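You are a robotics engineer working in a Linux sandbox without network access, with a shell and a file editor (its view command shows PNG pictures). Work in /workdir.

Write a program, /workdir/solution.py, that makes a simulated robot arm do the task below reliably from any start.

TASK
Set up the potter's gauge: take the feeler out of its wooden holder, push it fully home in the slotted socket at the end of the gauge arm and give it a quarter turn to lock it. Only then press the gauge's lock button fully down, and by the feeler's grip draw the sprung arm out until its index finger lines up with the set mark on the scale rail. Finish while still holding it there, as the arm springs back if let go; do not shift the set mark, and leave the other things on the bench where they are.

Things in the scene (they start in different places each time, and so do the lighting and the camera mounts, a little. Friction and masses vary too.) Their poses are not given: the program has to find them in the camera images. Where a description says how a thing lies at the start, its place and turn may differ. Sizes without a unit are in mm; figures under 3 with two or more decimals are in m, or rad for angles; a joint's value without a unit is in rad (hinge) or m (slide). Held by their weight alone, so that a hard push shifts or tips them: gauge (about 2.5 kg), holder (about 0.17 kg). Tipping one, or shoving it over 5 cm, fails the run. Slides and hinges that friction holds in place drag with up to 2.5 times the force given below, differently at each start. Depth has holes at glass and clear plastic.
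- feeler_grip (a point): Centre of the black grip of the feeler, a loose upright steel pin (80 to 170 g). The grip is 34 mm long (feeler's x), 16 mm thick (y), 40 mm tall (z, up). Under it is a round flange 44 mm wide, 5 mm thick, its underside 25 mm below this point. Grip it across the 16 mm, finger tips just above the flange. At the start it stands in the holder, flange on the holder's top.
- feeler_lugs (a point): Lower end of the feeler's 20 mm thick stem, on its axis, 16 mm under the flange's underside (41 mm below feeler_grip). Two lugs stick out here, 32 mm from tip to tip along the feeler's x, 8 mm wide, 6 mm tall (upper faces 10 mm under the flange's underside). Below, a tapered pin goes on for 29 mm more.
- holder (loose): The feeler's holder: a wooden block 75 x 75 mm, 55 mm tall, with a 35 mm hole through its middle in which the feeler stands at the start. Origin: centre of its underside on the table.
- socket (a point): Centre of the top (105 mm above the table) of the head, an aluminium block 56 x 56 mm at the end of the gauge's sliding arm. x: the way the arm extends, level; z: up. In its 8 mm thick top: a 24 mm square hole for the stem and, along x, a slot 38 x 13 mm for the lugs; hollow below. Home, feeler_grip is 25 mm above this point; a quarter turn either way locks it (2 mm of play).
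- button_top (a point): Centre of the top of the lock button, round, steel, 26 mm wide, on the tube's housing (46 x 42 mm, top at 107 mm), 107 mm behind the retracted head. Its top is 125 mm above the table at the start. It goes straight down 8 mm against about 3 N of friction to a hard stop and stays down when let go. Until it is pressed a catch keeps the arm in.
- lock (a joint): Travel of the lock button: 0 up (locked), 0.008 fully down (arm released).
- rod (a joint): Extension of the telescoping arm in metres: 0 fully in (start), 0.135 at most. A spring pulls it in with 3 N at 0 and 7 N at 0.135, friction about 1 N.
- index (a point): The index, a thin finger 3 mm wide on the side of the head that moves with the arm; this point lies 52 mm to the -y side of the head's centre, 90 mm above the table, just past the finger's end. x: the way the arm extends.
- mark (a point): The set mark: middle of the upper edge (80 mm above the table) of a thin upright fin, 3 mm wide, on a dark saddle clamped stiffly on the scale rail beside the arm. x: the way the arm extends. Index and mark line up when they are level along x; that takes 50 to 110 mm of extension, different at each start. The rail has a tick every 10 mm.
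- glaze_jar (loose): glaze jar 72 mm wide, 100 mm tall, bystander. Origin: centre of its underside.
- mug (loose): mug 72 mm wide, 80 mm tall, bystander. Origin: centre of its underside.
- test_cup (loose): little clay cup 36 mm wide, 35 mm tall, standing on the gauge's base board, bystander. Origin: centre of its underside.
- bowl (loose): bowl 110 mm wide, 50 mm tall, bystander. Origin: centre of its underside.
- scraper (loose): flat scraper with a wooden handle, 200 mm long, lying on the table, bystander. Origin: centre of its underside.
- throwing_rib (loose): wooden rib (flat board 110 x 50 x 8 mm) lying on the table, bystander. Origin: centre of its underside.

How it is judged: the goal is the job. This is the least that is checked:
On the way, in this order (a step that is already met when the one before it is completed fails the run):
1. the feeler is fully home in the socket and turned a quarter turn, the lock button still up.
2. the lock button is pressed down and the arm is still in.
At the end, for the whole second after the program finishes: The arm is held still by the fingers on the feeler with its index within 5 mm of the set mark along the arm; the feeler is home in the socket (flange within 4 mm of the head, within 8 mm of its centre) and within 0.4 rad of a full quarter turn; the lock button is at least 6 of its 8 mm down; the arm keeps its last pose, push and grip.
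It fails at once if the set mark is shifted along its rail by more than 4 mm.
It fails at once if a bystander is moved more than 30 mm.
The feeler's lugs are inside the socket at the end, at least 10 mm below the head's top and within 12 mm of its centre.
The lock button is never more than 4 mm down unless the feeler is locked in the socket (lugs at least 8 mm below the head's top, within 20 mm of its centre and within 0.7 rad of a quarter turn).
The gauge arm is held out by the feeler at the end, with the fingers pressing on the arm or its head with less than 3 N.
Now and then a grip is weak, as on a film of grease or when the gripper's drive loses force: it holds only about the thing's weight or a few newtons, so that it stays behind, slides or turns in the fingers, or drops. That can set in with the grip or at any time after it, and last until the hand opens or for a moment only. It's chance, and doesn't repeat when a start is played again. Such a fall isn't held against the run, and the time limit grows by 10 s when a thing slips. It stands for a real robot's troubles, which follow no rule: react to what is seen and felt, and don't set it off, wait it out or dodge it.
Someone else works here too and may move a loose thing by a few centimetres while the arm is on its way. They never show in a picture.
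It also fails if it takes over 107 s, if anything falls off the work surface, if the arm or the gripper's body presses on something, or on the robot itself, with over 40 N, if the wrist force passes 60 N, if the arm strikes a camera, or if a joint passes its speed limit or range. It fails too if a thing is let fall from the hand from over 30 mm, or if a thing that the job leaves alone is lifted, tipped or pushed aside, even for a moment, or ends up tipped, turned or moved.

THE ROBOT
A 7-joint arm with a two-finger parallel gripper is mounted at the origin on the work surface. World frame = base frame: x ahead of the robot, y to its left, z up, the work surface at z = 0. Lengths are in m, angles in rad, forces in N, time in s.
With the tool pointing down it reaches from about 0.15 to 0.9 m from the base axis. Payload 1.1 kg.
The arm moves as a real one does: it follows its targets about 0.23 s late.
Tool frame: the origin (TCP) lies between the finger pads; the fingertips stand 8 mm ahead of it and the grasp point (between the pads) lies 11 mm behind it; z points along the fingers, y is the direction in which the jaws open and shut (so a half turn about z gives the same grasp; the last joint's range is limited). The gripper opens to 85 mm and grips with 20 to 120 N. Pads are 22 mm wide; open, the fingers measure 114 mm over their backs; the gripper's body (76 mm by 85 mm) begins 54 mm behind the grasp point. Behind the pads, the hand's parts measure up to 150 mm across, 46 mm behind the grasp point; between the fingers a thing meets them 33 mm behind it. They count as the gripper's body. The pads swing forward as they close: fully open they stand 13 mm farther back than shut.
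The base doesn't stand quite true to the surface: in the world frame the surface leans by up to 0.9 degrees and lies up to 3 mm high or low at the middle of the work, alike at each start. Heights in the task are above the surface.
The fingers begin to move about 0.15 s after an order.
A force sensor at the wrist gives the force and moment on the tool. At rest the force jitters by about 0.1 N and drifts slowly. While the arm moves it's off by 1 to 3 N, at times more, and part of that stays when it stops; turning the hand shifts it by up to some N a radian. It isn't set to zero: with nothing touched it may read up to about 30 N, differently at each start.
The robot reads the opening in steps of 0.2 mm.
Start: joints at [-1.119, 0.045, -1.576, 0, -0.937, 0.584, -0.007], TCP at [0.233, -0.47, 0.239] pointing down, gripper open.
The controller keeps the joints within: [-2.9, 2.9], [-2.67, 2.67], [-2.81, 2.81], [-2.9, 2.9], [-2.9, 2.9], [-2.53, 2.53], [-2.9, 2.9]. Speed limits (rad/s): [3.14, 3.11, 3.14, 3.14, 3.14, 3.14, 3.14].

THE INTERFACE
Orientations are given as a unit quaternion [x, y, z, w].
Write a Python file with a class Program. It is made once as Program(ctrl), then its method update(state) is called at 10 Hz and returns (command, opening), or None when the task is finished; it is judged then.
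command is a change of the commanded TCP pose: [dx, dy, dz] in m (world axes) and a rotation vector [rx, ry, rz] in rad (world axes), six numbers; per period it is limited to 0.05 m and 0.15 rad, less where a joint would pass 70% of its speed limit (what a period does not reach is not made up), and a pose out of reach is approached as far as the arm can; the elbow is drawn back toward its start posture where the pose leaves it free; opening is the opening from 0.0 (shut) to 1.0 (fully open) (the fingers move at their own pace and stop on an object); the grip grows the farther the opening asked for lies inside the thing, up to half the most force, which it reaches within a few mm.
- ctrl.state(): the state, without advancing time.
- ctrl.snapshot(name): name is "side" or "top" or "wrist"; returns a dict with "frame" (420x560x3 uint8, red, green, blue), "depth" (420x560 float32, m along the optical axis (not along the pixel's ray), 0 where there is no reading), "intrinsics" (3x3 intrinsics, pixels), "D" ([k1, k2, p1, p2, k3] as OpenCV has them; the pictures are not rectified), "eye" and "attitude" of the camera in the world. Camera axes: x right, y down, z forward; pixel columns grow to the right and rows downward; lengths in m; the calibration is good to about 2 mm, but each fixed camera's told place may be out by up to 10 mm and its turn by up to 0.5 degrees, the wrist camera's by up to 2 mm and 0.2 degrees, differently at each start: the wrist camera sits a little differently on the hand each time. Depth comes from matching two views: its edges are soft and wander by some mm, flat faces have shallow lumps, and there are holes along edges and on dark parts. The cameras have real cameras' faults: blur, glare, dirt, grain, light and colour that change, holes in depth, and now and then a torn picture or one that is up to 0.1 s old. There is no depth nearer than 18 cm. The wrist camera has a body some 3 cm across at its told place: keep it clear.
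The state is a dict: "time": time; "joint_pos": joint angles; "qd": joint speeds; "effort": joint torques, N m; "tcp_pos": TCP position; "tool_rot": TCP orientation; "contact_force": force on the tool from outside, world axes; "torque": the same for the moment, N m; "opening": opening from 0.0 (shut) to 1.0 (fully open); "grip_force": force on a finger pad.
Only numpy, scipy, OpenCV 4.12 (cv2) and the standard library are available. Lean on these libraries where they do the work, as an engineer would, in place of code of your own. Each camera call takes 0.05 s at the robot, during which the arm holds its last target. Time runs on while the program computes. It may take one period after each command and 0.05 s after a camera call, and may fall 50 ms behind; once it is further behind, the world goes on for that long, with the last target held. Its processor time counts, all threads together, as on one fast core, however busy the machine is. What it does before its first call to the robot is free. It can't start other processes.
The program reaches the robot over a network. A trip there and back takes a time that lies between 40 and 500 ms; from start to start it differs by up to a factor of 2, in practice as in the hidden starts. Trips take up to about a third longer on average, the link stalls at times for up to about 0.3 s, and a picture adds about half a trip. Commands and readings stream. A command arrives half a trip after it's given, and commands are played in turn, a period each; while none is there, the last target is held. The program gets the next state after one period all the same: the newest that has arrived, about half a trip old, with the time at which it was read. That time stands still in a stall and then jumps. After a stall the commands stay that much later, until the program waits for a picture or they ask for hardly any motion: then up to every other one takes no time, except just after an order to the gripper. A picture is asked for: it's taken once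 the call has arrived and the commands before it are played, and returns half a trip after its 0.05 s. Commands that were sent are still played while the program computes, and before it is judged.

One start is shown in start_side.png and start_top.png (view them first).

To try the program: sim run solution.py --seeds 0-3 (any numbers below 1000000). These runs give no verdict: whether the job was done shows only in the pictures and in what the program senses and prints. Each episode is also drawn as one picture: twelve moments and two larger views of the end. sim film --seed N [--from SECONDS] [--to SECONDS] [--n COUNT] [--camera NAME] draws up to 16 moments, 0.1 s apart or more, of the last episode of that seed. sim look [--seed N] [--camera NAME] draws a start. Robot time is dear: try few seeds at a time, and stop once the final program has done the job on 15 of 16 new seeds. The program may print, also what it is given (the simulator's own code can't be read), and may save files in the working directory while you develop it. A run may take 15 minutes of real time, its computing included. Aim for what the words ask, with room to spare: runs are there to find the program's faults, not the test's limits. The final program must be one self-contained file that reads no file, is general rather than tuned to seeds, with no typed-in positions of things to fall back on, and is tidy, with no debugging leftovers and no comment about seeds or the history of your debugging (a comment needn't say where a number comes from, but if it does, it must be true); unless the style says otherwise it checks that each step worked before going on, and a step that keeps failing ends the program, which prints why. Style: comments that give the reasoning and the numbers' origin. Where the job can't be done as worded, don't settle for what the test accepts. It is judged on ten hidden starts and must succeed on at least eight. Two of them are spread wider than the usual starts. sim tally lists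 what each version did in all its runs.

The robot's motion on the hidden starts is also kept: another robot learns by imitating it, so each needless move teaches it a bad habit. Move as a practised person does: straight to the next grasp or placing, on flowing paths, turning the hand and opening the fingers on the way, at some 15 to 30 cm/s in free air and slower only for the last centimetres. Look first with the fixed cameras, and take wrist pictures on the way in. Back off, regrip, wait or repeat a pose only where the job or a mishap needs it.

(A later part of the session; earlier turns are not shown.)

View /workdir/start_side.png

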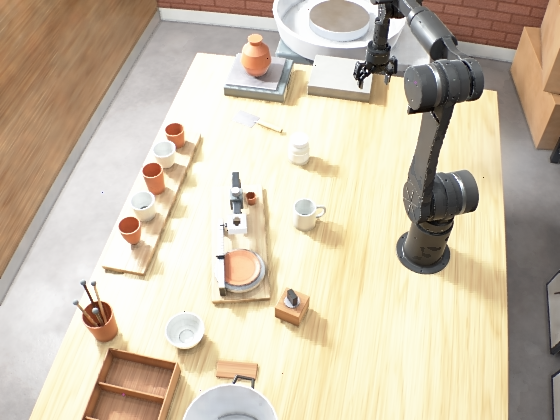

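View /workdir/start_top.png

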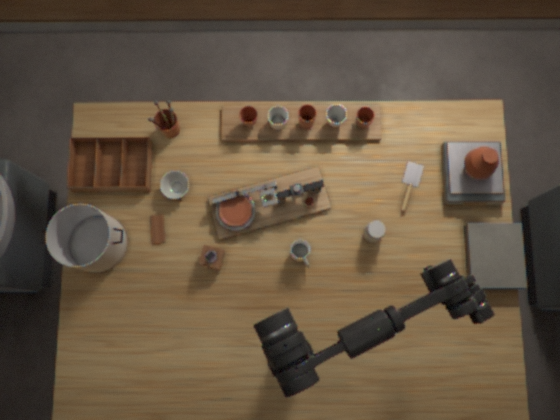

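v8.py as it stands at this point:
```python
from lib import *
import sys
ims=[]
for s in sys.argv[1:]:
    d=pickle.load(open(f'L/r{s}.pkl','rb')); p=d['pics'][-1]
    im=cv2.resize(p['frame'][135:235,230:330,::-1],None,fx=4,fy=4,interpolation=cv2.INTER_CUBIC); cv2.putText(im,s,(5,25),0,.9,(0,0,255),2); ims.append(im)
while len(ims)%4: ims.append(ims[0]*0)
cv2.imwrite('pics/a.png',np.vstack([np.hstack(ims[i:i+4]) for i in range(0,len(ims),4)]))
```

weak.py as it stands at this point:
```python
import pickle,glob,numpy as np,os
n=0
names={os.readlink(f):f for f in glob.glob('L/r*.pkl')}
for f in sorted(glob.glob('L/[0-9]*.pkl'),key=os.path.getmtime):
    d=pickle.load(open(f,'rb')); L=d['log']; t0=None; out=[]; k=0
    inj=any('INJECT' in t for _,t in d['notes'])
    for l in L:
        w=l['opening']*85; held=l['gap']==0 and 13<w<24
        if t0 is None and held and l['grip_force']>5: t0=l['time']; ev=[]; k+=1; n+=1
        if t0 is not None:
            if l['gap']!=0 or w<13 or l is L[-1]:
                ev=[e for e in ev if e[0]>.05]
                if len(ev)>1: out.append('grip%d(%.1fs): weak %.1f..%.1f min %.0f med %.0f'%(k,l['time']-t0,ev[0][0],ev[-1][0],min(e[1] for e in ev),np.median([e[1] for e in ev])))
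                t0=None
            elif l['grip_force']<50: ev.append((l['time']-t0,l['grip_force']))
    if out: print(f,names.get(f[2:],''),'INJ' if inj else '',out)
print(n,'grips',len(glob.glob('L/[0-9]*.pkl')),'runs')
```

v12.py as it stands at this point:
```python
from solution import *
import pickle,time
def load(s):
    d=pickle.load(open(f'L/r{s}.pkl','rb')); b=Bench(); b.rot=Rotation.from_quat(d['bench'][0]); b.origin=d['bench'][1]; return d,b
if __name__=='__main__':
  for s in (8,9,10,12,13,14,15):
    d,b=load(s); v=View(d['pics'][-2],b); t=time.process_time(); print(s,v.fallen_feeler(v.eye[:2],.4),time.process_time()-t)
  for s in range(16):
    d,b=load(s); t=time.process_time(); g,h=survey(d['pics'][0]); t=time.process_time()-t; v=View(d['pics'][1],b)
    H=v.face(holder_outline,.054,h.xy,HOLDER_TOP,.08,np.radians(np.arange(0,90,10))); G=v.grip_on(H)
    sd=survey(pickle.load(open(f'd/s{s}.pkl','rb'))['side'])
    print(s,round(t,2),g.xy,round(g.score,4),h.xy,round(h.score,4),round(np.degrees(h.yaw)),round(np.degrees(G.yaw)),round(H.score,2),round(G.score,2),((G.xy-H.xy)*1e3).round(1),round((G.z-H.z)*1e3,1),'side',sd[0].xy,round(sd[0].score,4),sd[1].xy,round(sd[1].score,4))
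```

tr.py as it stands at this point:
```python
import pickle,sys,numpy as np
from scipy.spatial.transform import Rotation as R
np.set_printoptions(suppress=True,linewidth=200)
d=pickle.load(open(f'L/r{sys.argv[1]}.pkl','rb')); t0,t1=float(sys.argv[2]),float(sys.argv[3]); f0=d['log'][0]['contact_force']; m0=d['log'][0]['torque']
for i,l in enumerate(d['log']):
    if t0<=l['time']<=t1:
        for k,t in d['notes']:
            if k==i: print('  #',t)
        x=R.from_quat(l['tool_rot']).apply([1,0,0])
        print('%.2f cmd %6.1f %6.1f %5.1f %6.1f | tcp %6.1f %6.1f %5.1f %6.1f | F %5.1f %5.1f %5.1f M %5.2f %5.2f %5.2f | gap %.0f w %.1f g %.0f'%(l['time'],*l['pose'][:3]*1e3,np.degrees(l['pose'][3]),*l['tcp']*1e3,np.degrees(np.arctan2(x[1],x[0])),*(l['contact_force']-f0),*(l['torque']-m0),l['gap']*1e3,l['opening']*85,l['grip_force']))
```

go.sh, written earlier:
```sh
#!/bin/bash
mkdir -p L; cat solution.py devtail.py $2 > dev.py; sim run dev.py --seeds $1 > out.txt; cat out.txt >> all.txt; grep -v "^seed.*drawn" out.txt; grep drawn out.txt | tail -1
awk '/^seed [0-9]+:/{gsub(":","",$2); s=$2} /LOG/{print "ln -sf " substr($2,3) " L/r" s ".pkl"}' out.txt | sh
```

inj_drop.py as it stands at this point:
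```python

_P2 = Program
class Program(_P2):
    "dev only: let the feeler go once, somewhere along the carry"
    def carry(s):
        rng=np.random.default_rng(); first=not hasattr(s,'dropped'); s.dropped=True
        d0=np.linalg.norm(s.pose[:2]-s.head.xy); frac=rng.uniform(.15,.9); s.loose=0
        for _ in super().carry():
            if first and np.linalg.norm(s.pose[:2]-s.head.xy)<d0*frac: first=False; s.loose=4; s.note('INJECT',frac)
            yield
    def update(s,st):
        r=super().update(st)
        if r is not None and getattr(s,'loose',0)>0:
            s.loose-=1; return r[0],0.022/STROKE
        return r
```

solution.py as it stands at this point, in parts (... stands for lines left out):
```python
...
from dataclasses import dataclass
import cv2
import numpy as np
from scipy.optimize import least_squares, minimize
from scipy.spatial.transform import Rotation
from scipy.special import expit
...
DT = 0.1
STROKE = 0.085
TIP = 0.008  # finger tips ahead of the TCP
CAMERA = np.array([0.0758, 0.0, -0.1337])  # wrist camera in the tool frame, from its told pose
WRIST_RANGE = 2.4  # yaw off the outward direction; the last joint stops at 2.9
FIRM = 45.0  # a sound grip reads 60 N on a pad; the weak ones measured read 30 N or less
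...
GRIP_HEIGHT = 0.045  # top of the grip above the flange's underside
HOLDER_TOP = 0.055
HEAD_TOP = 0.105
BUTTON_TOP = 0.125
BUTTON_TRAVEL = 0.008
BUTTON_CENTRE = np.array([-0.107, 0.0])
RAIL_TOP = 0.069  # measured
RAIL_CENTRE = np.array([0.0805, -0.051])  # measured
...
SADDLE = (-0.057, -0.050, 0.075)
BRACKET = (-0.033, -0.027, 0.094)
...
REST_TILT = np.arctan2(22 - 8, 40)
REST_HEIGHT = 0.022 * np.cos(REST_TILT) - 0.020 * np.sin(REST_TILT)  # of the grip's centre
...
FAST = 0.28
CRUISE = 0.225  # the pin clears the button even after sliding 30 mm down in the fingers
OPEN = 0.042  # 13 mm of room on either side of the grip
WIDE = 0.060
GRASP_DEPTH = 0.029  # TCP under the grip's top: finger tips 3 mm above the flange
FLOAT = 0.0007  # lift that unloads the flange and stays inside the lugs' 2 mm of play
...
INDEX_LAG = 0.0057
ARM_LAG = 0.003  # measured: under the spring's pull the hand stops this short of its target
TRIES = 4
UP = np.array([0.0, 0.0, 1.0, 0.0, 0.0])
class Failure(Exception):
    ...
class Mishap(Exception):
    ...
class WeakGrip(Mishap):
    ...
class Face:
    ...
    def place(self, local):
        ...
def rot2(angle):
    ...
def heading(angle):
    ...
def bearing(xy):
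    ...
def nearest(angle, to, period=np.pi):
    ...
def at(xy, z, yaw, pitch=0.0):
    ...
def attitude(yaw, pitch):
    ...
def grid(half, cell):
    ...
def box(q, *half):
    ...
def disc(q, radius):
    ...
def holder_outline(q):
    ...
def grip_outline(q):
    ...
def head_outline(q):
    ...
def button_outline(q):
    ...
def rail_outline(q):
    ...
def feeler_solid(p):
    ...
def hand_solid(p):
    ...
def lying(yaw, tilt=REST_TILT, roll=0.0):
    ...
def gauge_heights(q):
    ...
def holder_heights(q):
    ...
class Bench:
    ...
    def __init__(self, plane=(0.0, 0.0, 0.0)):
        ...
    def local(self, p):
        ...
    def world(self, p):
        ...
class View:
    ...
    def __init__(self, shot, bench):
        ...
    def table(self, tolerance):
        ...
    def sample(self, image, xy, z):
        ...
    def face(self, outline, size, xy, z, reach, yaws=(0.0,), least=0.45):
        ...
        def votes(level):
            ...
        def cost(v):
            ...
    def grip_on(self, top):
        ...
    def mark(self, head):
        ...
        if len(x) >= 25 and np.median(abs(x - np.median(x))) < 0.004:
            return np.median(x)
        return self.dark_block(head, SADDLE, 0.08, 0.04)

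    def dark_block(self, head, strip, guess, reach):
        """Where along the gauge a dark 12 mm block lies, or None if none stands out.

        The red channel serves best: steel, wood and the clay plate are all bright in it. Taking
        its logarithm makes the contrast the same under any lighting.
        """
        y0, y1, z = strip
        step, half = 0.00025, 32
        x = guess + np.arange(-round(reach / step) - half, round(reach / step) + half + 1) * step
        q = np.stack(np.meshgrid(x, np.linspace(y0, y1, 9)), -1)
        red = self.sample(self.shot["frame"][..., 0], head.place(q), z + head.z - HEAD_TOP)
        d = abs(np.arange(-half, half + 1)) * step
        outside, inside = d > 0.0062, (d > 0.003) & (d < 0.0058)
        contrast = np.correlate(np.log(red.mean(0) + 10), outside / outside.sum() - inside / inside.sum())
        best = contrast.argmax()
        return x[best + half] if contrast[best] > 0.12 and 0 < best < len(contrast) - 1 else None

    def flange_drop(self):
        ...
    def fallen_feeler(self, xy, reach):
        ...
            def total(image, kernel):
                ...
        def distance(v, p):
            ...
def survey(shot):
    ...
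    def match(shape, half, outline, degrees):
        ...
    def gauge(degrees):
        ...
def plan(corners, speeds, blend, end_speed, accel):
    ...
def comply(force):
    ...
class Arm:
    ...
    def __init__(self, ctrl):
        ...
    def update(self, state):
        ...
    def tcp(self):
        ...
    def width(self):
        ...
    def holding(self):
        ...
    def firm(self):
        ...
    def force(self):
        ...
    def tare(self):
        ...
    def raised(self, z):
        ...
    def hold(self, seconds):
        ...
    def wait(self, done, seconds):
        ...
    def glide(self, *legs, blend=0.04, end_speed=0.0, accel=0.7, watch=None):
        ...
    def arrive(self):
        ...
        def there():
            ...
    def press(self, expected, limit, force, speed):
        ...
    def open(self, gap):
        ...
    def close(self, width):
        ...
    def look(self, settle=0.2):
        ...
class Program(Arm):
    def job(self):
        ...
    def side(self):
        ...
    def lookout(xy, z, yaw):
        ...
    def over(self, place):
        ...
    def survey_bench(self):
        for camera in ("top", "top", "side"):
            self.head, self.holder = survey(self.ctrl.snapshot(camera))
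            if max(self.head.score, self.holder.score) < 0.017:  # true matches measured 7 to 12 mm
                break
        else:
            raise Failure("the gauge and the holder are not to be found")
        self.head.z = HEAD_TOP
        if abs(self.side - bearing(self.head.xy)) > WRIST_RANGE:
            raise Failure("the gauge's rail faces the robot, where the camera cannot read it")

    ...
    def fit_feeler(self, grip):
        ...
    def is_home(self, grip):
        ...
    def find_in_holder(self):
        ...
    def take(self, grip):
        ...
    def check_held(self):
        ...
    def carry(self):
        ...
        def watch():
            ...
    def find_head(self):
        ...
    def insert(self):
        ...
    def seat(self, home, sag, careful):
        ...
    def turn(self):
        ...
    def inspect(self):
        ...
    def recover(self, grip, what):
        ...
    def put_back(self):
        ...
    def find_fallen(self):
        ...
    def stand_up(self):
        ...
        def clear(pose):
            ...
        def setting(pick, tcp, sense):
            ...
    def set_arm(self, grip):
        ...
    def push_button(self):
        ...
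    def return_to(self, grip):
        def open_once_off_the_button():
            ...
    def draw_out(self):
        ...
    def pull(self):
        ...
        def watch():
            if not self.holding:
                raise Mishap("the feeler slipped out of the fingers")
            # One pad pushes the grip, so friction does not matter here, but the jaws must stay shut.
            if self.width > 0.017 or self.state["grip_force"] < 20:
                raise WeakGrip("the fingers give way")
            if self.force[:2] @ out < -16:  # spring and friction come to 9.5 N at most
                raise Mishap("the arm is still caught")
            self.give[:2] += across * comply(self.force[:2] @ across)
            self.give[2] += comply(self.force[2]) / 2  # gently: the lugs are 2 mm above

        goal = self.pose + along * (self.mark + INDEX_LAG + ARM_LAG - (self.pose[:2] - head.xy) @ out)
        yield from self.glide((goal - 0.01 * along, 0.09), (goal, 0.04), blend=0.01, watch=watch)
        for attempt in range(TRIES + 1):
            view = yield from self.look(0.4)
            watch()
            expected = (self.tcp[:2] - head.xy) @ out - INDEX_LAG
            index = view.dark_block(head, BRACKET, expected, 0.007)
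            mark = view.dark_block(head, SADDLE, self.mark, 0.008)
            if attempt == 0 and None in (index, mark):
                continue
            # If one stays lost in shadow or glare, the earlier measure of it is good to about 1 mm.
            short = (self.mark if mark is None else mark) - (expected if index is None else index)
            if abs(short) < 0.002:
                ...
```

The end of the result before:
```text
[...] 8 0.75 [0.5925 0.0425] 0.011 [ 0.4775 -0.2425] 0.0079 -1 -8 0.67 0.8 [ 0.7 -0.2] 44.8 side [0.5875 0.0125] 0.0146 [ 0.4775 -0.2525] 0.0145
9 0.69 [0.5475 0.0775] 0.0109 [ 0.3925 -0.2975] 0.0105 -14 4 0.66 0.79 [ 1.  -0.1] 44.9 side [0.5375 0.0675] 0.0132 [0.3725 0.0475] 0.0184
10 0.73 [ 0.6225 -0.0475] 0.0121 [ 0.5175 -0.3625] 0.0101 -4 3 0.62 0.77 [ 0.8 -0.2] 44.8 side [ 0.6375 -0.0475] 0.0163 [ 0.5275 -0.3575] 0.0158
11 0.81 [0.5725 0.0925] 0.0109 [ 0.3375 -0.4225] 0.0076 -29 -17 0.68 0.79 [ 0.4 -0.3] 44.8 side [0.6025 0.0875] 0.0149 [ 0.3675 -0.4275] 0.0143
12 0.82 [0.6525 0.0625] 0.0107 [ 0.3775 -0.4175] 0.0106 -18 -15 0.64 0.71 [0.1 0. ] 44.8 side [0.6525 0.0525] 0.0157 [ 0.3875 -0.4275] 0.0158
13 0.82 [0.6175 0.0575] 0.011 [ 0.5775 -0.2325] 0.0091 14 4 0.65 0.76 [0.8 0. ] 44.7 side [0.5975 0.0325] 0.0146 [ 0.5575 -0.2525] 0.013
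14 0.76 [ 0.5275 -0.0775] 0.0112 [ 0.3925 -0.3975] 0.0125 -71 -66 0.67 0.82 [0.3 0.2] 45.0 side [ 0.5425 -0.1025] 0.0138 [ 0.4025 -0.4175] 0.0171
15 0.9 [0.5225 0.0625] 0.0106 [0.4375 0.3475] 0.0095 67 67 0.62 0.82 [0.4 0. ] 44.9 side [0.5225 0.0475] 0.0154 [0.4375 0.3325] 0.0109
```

```bash
cd /workdir; ./go.sh 16-19; ./go.sh 2-2; python3 v8.py 16 17 18 19 2
```

View /workdir/pics/a.png

```text
seed 16: ran (23.86 s, 0.49 s of it while the program computed)
  peaks (forces smoothed over 0.04 s; joint_speed as a share of its limit): {'wrist_N': 17.14, 'joint_speed': 0.37}
  printed:
    0.0 survey [582.5 -132.5 z105.0 yaw84.0 s0.011] [442.5 222.5 z0.0 yaw0.6 s0.008]
    4.2    holder [449.8 234.4 z55.0 yaw18.0 s0.658]
    4.2    grip [449.9 233.9 z99.9 yaw2.1 s0.811]
    5.9 closed 0.0151 60.7646
    9.7    head [588.0 -115.3 z105.6 yaw84.5 s0.798]
    9.7    flange_drop 0.0185
    12.7 press True vs expected 0.0001 travel 0.0003 [-2.   0.6  8.3]
    16.1    rail [647.9 -41.7 z69.5 yaw84.1 s0.807]
    16.1    button [577.7 -221.6 z125.7 yaw0.0 s0.879]
    16.1    button None
    16.1    mark 0.0868
    16.1    grip [589.7 -117.6 z150.5 yaw-7.6 s0.774]
    18.4 press True vs expected 0.0006 travel 0.0086 [-2.2  2.5 11.7]
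    20.4 closed 0.0151 60.1019
    22.5    dark_block 0.0883
    22.5    dark_block 0.0878
    Done: the index is 0.5 mm from the set mark
    LOG L/12576330_27719.pkl
seed 17: ran (23.72 s, 0.62 s of it while the program computed)
  peaks (forces smoothed over 0.04 s; joint_speed as a share of its limit): {'wrist_N': 19.05, 'joint_speed': 0.37}
  printed:
    0.0 survey [652.5 -22.5 z105.0 yaw84.0 s0.011] [362.5 -392.5 z0.0 yaw-25.7 s0.009]
    2.6    holder [373.6 -400.7 z54.9 yaw78.4 s0.675]
    2.6    grip [373.5 -401.0 z99.8 yaw-33.4 s0.766]
    4.5 closed 0.0151 61.7961
    8.9    head [660.5 -28.6 z104.6 yaw84.8 s0.790]
    8.9    flange_drop 0.0190
    11.9 press True vs expected 0.0001 travel 0.0003 [-1.6 -0.2  7.3]
    15.5    rail [721.7 43.9 z68.7 yaw84.7 s0.827]
    15.5    button [653.7 -136.3 z124.3 yaw0.0 s0.865]
    15.5    button None
    15.5    mark 0.0627
    15.5    grip [662.7 -29.6 z149.3 yaw-4.5 s0.688]
    18.3 press True vs expected -0.0008 travel 0.0095 [-2.4  2.5 12.6]
    20.4 closed 0.0151 60.3541
    22.3    dark_block 0.0632
    22.3    dark_block 0.0640
    Done: the index is 0.7 mm from the set mark
    LOG L/14400890_27721.pkl
seed 18: ran (25.44 s, 0.51 s of it while the program computed)
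  peaks (forces smoothed over 0.04 s; joint_speed as a share of its limit): {'wrist_N': 18.3, 'joint_speed': 0.37}
  printed:
    0.0 survey [542.5 -82.5 z105.0 yaw76.0 s0.010] [367.5 -392.5 z0.0 yaw9.2 s0.010]
    2.8    holder [366.3 -400.1 z55.0 yaw-5.5 s0.634]
    2.8    grip [367.3 -400.2 z99.9 yaw3.3 s0.795]
    4.5 closed 0.0151 61.1554
    8.1    head [539.8 -89.3 z104.7 yaw75.0 s0.790]
    8.1    flange_drop 0.0190
    11.1 press True vs expected -0.0000 travel 0.0001 [-1.8  0.3  7.9]
    14.5    rail [610.1 -25.7 z68.9 yaw74.9 s0.820]
    14.5    button [512.0 -192.3 z124.7 yaw0.0 s0.888]
    14.5    button None
    14.5    mark 0.1077
    14.5    grip [541.3 -90.9 z149.7 yaw-14.5 s0.750]
    17.0 press True vs expected -0.0003 travel 0.0098 [-1.7  2.8 12.7]
    19.0 closed 0.0151 60.3072
    Recovering: the fingers give way
    21.0 closed 0.0151 59.6127
    23.3    dark_block None
    23.3    dark_block 0.1089
    24.1    dark_block None
    24.1    dark_block 0.1092
    Done: the index is 2.0 mm from the set mark
    LOG L/17390960_27724.pkl
seed 19: ran (24.42 s, 0.61 s of it while the program computed)
  peaks (forces smoothed over 0.04 s; joint_speed as a share of its limit): {'wrist_N': 19.38, 'joint_speed': 0.37}
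  printed:
    0.0 survey [622.5 -42.5 z105.0 yaw76.0 s0.011] [457.5 372.5 z0.0 yaw6.9 s0.007]
    4.8    holder [449.1 360.4 z55.0 yaw63.8 s0.622]
    4.8    grip [450.1 360.5 z99.8 yaw2.4 s0.757]
    6.5 closed 0.0151 60.4140
    10.6    head [610.1 -54.8 z105.9 yaw73.6 s0.803]
    10.6    flange_drop 0.0185
    13.6 press True vs expected 0.0000 travel 0.0004 [-1.3  0.2  7.4]
    17.0    rail [682.7 8.0 z70.0 yaw74.1 s0.806]
    17.0    button [582.3 -156.8 z126.1 yaw-0.0 s0.867]
    17.0    button None
    17.0    mark 0.0684
    17.0    grip [612.3 -56.6 z150.8 yaw-17.2 s0.734]
    19.2 press True vs expected 0.0013 travel 0.0102 [-2.6  2.4 13.3]
    21.2 closed 0.0151 59.7407
    23.1    dark_block 0.0694
    23.1    dark_block 0.0691
    Done: the index is 0.3 mm from the set mark
    LOG L/16562638_27722.pkl
4 run
seed 19 drawn, picture: /workdir/pics/film_47_19.png
seed 2: ran (26.67 s, 0.56 s of it while the program computed)
  peaks (forces smoothed over 0.04 s; joint_speed as a share of its limit): {'wrist_N': 16.84, 'joint_speed': 0.37}
  printed:
    0.0 survey [607.5 22.5 z105.0 yaw76.0 s0.010] [537.5 382.5 z0.0 yaw-23.5 s0.009]
    4.8    holder [525.8 374.3 z55.1 yaw80.8 s0.673]
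    4.8    grip [526.1 374.0 z100.1 yaw-30.7 s0.819]
    6.5 closed 0.0153 58.7450
    10.2    head [595.9 20.8 z105.6 yaw75.0 s0.828]
    10.2    flange_drop 0.0185
    13.5 press True vs expected 0.0001 travel 0.0002 [-1.3  0.3  6.3]
    17.0    rail [666.4 82.9 z69.8 yaw75.2 s0.818]
    17.0    button [569.5 -84.2 z126.0 yaw0.0 s0.889]
    17.0    button None
    17.0    mark 0.0858
    17.0    grip [597.6 17.9 z150.9 yaw-15.9 s0.736]
    19.1 press True vs expected 0.0022 travel 0.0093 [-2.9  1.3 11.5]
    21.1 closed 0.0153 58.7495
    Recovering: the fingers give way
    22.9 closed 0.0153 58.9426
    25.2    dark_block 0.0845
    25.2    dark_block 0.0863
    Done: the index is 1.8 mm from the set mark
    LOG L/14109507_31485.pkl
1 run
seed 2 drawn, picture: /workdir/pics/film_48_2.png
```

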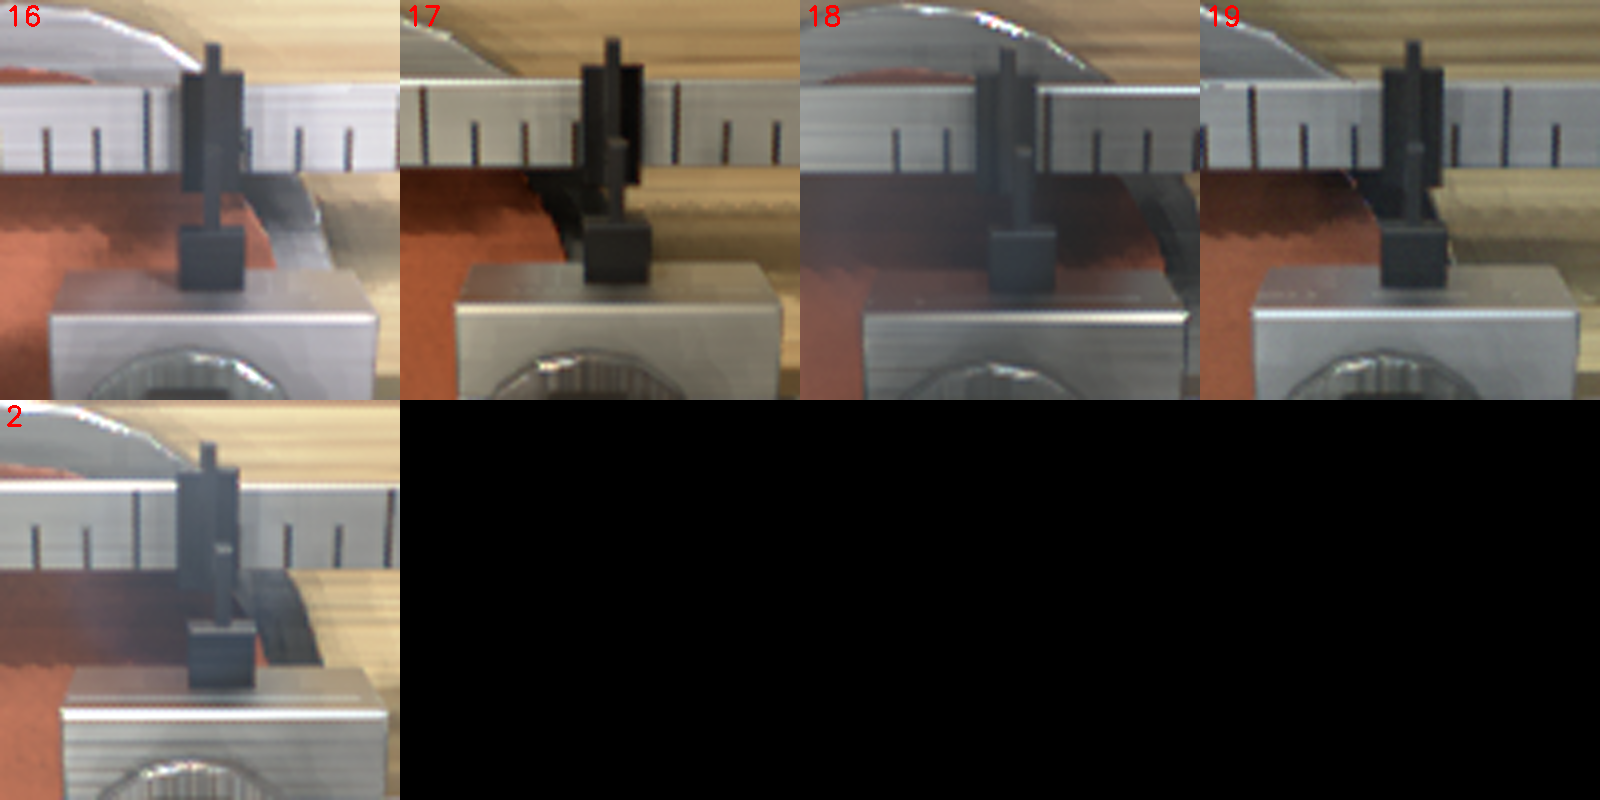

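```bash
cd /workdir; python3 - <<'E'
s=open('solution.py').read()
def rep(a,b):
    global s
    assert a in s,a
    s=s.replace(a,b)
rep('''        The red channel serves best: steel, wood and the clay plate are all bright in it. Taking
        its logarithm makes the contrast the same under any lighting.
''','''        What lies behind it is brighter (steel), redder (the clay plate, even in shadow) or both
        (wood), so the two are added. Logarithms make the contrast the same under any lighting.
''')
rep('''        red = self.sample(self.shot["frame"][..., 0], head.place(q), z + head.z - HEAD_TOP)
''','''        red, _, blue = np.log(self.sample(self.shot["frame"], head.place(q), z + head.z - HEAD_TOP).mean(0) + 10).T
''')
rep("np.correlate(np.log(red.mean(0) + 10), outside","np.correlate(red + (red - blue), outside")
rep("if abs(short) < 0.002:","if abs(short) < 0.0015:")
rep("true matches measured 7 to 12 mm","true matches from the top measured 7 to 13 mm")
open('solution.py','w').write(s)
E
python3 weak.py | tail -4
cat > v13.py <<'E'
from v12 import *
import re,solution
src=open('solution.py').read().replace("        best = contrast.argmax()\n","        best = contrast.argmax(); self.c=contrast[best]\n"); N={}; exec(src,N)
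for s in (0,1,2,3,4,5,11,16,17,18,19):
    d,b=load(s); p=d['pics'][-1]; v=N['View'](p,b)
    x=Rotation.from_quat(p['st']['tool_rot']).apply([1,0,0]); yaw=bearing(x)+np.pi/2; tcp=b.local(p['st']['tcp_pos'])
    h=Face(tcp[:2],.105,yaw,1)
    i=v.dark_block(h,BRACKET,-.0057,.007); c=v.c; m=v.dark_block(h,SADDLE,-.004,.008)
    print(s,i,round(c,2),m,round(v.c,2))
E
python3 v13.py; python3 tr.py 18 18.6 22.5 | cut -c1-150
```

```bash
cd /workdir; sed -i 's/frac=rng.uniform(.15,.9)/frac=rng.uniform(.7,.9)/' inj_drop.py; ./go.sh 9-12 inj_drop.py | grep -v -E "survey|button"
```

```text
L/17393662_21617.pkl L/r15.pkl INJ ['grip1(2.6s): weak 2.2..2.5 min 0 med 0']
L/17390960_27724.pkl L/r18.pkl  ['grip2(0.9s): weak 0.3..0.8 min 14 med 15']
L/14109507_31485.pkl L/r2.pkl  ['grip2(0.7s): weak 0.3..0.6 min 4 med 4']
38 grips 24 runs
0 -0.0072 0.79 0.0005000000000000004 0.87
1 -0.00245 0.99 0.0005000000000000004 0.72
2 -0.00645 0.75 -0.0045000000000000005 0.68
3 -0.0047 0.99 -0.00525 1.16
4 -0.006200000000000001 0.86 -0.006500000000000001 0.82
5 -0.00545 1.18 -0.00575 1.34
11 -0.00645 0.61 -0.006500000000000001 0.64
16 -0.00495 1.12 -0.0055 0.69
17 -0.00595 0.94 -0.00525 1.21
18 -0.00645 0.29 -0.00375 0.51
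19 -0.00545 1.02 -0.0055 0.85
18.69 cmd  541.3  -90.9 120.7  -15.1 | tcp  540.6  -92.5 128.9  -15.1 | F   0.5  -1.1  -0.6 M -0.01  0.00  0.47 | gap 0 w 41.9 g 0
18.79 cmd  541.3  -90.9 120.7  -15.1 | tcp  540.9  -92.1 124.7  -15.1 | F  -0.1  -0.2  -0.5 M -0.00  0.02  0.46 | gap 0 w 35.0 g 0
18.89 cmd  541.3  -90.9 120.7  -15.1 | tcp  541.4  -91.8 123.2  -15.1 | F   1.0   1.6  -0.1 M  0.13 -0.06  0.47 | gap 0 w 20.1 g 0
  # 19.0 closed 0.0151 60.3072
18.99 cmd  542.2  -87.7 123.9  -15.1 | tcp  541.7  -91.7 123.0  -15.1 | F  -2.1  -0.8   9.3 M -0.08  0.44  0.46 | gap 0 w 15.1 g 60
19.09 cmd  544.4  -79.5 124.0  -15.1 | tcp  541.7  -91.7 123.0  -15.1 | F  -1.9  -0.9   9.1 M -0.10  0.46  0.48 | gap 0 w 15.1 g 60
19.19 cmd  546.7  -71.0 124.2  -15.1 | tcp  541.7  -91.7 123.0  -15.1 | F  -2.0  -0.9   9.2 M -0.11  0.44  0.46 | gap 0 w 15.1 g 60
19.29 cmd  549.0  -62.5 124.2  -15.1 | tcp  541.9  -91.6 122.9  -15.1 | F  -0.1  -1.2   2.0 M -0.14  0.14  0.48 | gap 0 w 15.6 g 27
19.39 cmd  548.2  -65.3 123.8  -15.1 | tcp  542.2  -90.1 122.9  -15.2 | F   0.2  -1.1   0.4 M -0.09  0.05  0.48 | gap 0 w 15.8 g 15
19.49 cmd  546.2  -72.8 122.9  -15.1 | tcp  542.9  -85.8 122.8  -15.2 | F   0.5  -1.8   1.7 M -0.25  0.06  0.47 | gap 0 w 15.8 g 15
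19.59 cmd  544.1  -80.7 121.9  -15.1 | tcp  543.7  -79.6 122.3  -15.2 | F  -0.1  -5.6   0.3 M -1.00  0.15  0.48 | gap 0 w 15.8 g 15
19.69 cmd  542.1  -88.1 121.0  -15.1 | tcp  545.3  -72.4 122.5  -15.1 | F  -1.1  -4.8  -1.2 M -0.94  0.23  0.50 | gap 0 w 15.8 g 14
19.79 cmd  541.3  -90.9 120.7  -15.1 | tcp  546.6  -68.5 123.0  -15.0 | F  -0.9  -3.7  -1.1 M -0.79  0.25  0.51 | gap 0 w 15.8 g 14
19.89 cmd  541.3  -90.9 120.7  -15.1 | tcp  546.7  -68.7 123.2  -15.0 | F  -0.8  -2.1  -1.2 M -0.38  0.15  0.50 | gap 42 w 15.8 g 14
19.99 cmd  541.3  -90.9 120.7  -15.1 | tcp  546.2  -72.9 123.2  -14.9 | F  -2.0  -1.3   0.4 M -0.28  0.30  0.49 | gap 42 w 15.8 g 14
20.09 cmd  541.3  -90.9 120.7  -15.1 | tcp  545.2  -79.7 123.2  -15.0 | F  -1.1  -1.2   0.1 M -0.28  0.30  0.49 | gap 42 w 15.8 g 14
20.19 cmd  541.3  -90.9 120.7  -15.1 | tcp  544.0  -85.5 122.6  -15.1 | F   0.3   0.1   1.5 M  0.10 -0.03  0.46 | gap 42 w 15.8 g 14
20.29 cmd  541.3  -90.9 120.7  -15.1 | tcp  542.8  -88.3 121.3  -15.1 | F   0.2  -0.4   0.1 M -0.01  0.01  0.45 | gap 42 w 22.9 g 0
20.39 cmd  541.3  -90.9 120.7  -15.1 | tcp  541.7  -89.7 120.6  -15.1 | F   0.3  -0.0  -0.1 M  0.00  0.01  0.47 | gap 0 w 37.6 g 0
20.49 cmd  541.3  -90.9 120.7  -15.1 | tcp  541.5  -90.2 120.9  -15.1 | F   0.1  -0.1   0.1 M -0.01  0.00  0.48 | gap 0 w 41.9 g 0
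20.59 cmd  541.3  -90.9 120.7  -15.1 | tcp  541.4  -90.5 121.2  -15.1 | F   0.2  -0.3  -0.2 M  0.01  0.01  0.47 | gap 0 w 41.9 g 0
20.69 cmd  541.3  -90.9 120.7  -15.1 | tcp  541.5  -90.7 121.3  -15.1 | F   0.1  -0.1  -0.1 M  0.00  0.01  0.46 | gap 0 w 41.9 g 0
20.79 cmd  541.3  -90.9 120.7  -15.1 | tcp  541.5  -90.8 121.4  -15.1 | F   0.2  -0.3  -0.2 M -0.01  0.03  0.46 | gap 0 w 35.0 g 0
20.89 cmd  541.3  -90.9 120.7  -15.1 | tcp  541.5  -90.8 121.4  -15.1 | F  -0.0   0.7   0.5 M  0.09 -0.00  0.47 | gap 0 w 20.1 g 0
  # 21.0 closed 0.0151 59.6127
20.99 cmd  542.2  -87.7 122.3  -15.1 | tcp  541.7  -90.9 121.6  -15.1 | F  -0.0   0.1  -0.1 M  0.05  0.01  0.47 | gap 0 w 15.1 g 60
21.09 cmd  544.4  -79.5 122.3  -15.1 | tcp  541.7  -90.9 121.6  -15.1 | F   0.3   0.1  -0.0 M  0.04  0.03  0.46 | gap 0 w 15.1 g 60
21.19 cmd  546.7  -71.0 122.3  -15.1 | tcp  541.7  -90.9 121.6  -15.1 | F   0.3   0.2  -0.0 M  0.04  0.02  0.45 | gap 0 w 15.1 g 60
21.29 cmd  549.0  -62.5 122.3  -15.1 | tcp  541.7  -90.9 121.6  -15.1 | F   0.1   0.1  -0.0 M  0.05  0.03  0.46 | gap 0 w 15.1 g 60
21.39 cmd  551.3  -54.0 122.3  -15.1 | tcp  541.7  -90.7 121.6  -15.2 | F  -0.1  -1.5   0.2 M -0.11  0.06  0.48 | gap 0 w 15.1 g 60
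21.49 cmd  553.5  -45.5 122.3  -15.1 | tcp  542.3  -86.9 121.6  -15.3 | F   0.0  -1.5   0.1 M -0.11  0.04  0.47 | gap 0 w 15.1 g 60
21.59 cmd  555.8  -37.0 122.3  -15.1 | tcp  543.4  -81.2 121.7  -15.2 | F   0.6  -6.4  -2.4 M -1.09 -0.09  0.48 | gap 0 w 15.1 g 59
21.69 cmd  558.1  -28.5 122.3  -15.1 | tcp  545.5  -73.7 122.9  -15.2 | F  -0.8  -5.1  -2.5 M -1.07  0.17  0.50 | gap 0 w 15.1 g 59
21.79 cmd  560.4  -20.0 122.2  -15.1 | tcp  547.6  -65.5 123.4  -15.1 | F  -0.5  -6.2  -3.6 M -1.15  0.13  0.49 | gap 0 w 15.1 g 59
21.89 cmd  562.7  -11.5 122.2  -15.1 | tcp  549.7  -57.2 123.4  -15.1 | F   0.0  -6.1  -3.1 M -1.21  0.12  0.50 | gap 0 w 15.1 g 59
21.99 cmd  565.0   -3.0 122.2  -15.1 | tcp  551.8  -48.9 123.4  -15.1 | F  -0.7  -6.3  -3.5 M -1.22  0.17  0.50 | gap 0 w 15.1 g 59
22.09 cmd  567.3    5.5 122.2  -15.1 | tcp  554.0  -40.5 123.4  -15.1 | F  -1.2  -6.4  -2.7 M -1.28  0.20  0.48 | gap 0 w 15.1 g 59
22.19 cmd  569.0   11.6 122.2  -15.1 | tcp  556.2  -32.1 123.4  -15.1 | F  -1.0  -7.3  -2.6 M -1.32  0.27  0.50 | gap 0 w 15.1 g 59
22.29 cmd  570.0   15.4 122.2  -15.1 | tcp  558.3  -23.7 123.4  -15.1 | F  -0.8  -7.3  -2.5 M -1.37  0.29  0.50 | gap 0 w 15.1 g 59
22.39 cmd  571.0   19.1 122.2  -15.1 | tcp  560.5  -15.4 123.3  -15.1 | F  -1.7  -5.8  -1.6 M -1.42  0.32  0.50 | gap 0 w 15.1 g 59
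22.49 cmd  571.7   21.8 122.2  -15.1 | tcp  562.6   -7.1 123.3  -15.1 | F  -1.3  -7.1  -0.8 M -1.44  0.38  0.52 | gap 0 w 15.1 g 59
```

```text
seed 9: ran (16.25 s, 2.47 s of it while the program computed)
  peaks (forces smoothed over 0.04 s; joint_speed as a share of its limit): {'wrist_N': 12.26, 'joint_speed': 0.34}
  printed:
    2.5    holder [382.6 -299.0 z55.0 yaw77.8 s0.657]
    2.5    grip [383.0 -299.3 z100.0 yaw5.4 s0.802]
    4.5 closed 0.0151 60.2269
    5.8 INJECT 0.8830
    Recovering: the feeler slipped out of the fingers
    9.6    fallen_feeler ([ 0.4389 -0.0613  0.0135] 1.3689 0.3283)
    12.5    fallen_feeler ([ 0.4386 -0.0615  0.0138] 1.3662 0.3239)
    14.7    head [533.9 74.2 z104.4 yaw98.9 s0.821]
    Gave up: the feeler fell where the hand cannot get at it
    LOG L/15922969_32403.pkl
seed 10: ran (16.66 s, 2.16 s of it while the program computed)
  peaks (forces smoothed over 0.04 s; joint_speed as a share of its limit): {'wrist_N': 8.46, 'joint_speed': 0.33}
  printed:
    2.7    holder [522.1 -367.6 z55.0 yaw64.5 s0.624]
    2.7    grip [522.9 -367.8 z100.0 yaw2.7 s0.772]
    4.5 closed 0.0153 60.0326
    5.7 INJECT 0.8979
    Recovering: the feeler slipped out of the fingers
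    9.6    fallen_feeler ([ 0.6056 -0.3031  0.0132] 3.3413 0.3231)
    12.7    fallen_feeler ([ 0.6063 -0.3025  0.0137] 3.3554 0.3231)
    15.2    head [627.9 -50.7 z103.9 yaw77.5 s0.794]
    Gave up: the feeler fell where the hand cannot get at it
    LOG L/13863426_32405.pkl
seed 11: ran (48.28 s, 2.89 s of it while the program computed)
  peaks (forces smoothed over 0.04 s; joint_speed as a share of its limit): {'wrist_N': 20.11, 'joint_speed': 0.37}
  printed:
    2.2    holder [350.4 -422.4 z54.9 yaw69.9 s0.684]
    2.2    grip [350.4 -422.8 z99.8 yaw-17.5 s0.809]
    4.0 closed 0.0153 60.1070
    5.5 INJECT 0.8252
    Recovering: the feeler slipped out of the fingers
    8.7    fallen_feeler ([ 0.4428 -0.2024  0.0143] 4.3461 0.3204)
    11.8    fallen_feeler ([ 0.4434 -0.2028  0.0142] 4.3272 0.3235)
    14.6    head [580.1 91.4 z105.6 yaw73.1 s0.822]
    20.2 closed 0.0322 61.0156
    31.0 press True vs expected -0.0054 travel 0.0001 [1.7 0.2 6.2]
    34.4    rail [653.3 152.6 z69.7 yaw73.2 s0.823]
    34.4    mark 0.0585
    34.4    grip [582.1 88.5 z150.4 yaw72.7 s0.833]
    37.5 closed 0.0153 59.0843
    40.9    rail [653.5 152.4 z69.6 yaw73.1 s0.834]
    40.9    mark 0.0589
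    40.9    grip [582.7 86.6 z150.4 yaw-15.3 s0.745]
    43.1 press True vs expected 0.0013 travel 0.0103 [-3.1  2.  15.2]
    45.1 closed 0.0153 60.0774
    46.9    dark_block 0.0588
    46.9    dark_block 0.0599
    Done: the index is 1.0 mm from the set mark
    LOG L/15127486_32402.pkl
seed 12: ran (54.53 s, 2.56 s of it while the program computed)
  peaks (forces smoothed over 0.04 s; joint_speed as a share of its limit): {'wrist_N': 28.68, 'joint_speed': 0.66}
  printed:
    2.5    holder [378.2 -429.7 z55.0 yaw5.8 s0.626]
    2.5    grip [378.4 -429.9 z99.9 yaw-16.6 s0.653]
    4.2 closed 0.0151 61.2094
    5.7 INJECT 0.8171
    Recovering: the feeler slipped out of the fingers
    9.2    fallen_feeler ([ 0.478  -0.1834  0.0131] 4.7899 0.3187)
    12.2    fallen_feeler ([ 0.478  -0.1851  0.0132] 4.8099 0.3264)
    14.9    head [648.2 53.0 z103.2 yaw77.9 s0.789]
    20.7 closed 0.0320 61.6660
    31.8 press True vs expected 0.0091 travel 0.0011 [-5.7  0.7  6.4]
    33.0 press True vs expected 0.0091 travel 0.0026 [-8.7  1.4 10.2]
    36.7 press True vs expected -0.0064 travel 0.0001 [-0.6  0.5  4.5]
    39.9    rail [717.6 120.5 z67.9 yaw78.2 s0.780]
    39.9    mark 0.0703
    39.9    grip [652.5 47.9 z148.4 yaw78.4 s0.814]
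    42.9 closed 0.0153 59.1577
    46.4    rail [719.5 120.2 z67.8 yaw78.2 s0.785]
    46.4    mark 0.0704
    46.4    grip [655.6 48.7 z148.4 yaw-15.4 s0.593]
    48.2 press True vs expected -0.0001 travel 0.0092 [-4.1  2.  13.8]
    50.2 closed 0.0153 59.7912
    52.2    dark_block 0.0669
    52.2    dark_block 0.0697
    53.1    dark_block 0.0697
    53.1    dark_block 0.0697
    Done: the index is 0.0 mm from the set mark
    LOG L/14805349_32407.pkl
4 run
seed 12 drawn, picture: /workdir/pics/film_52_12.png
```

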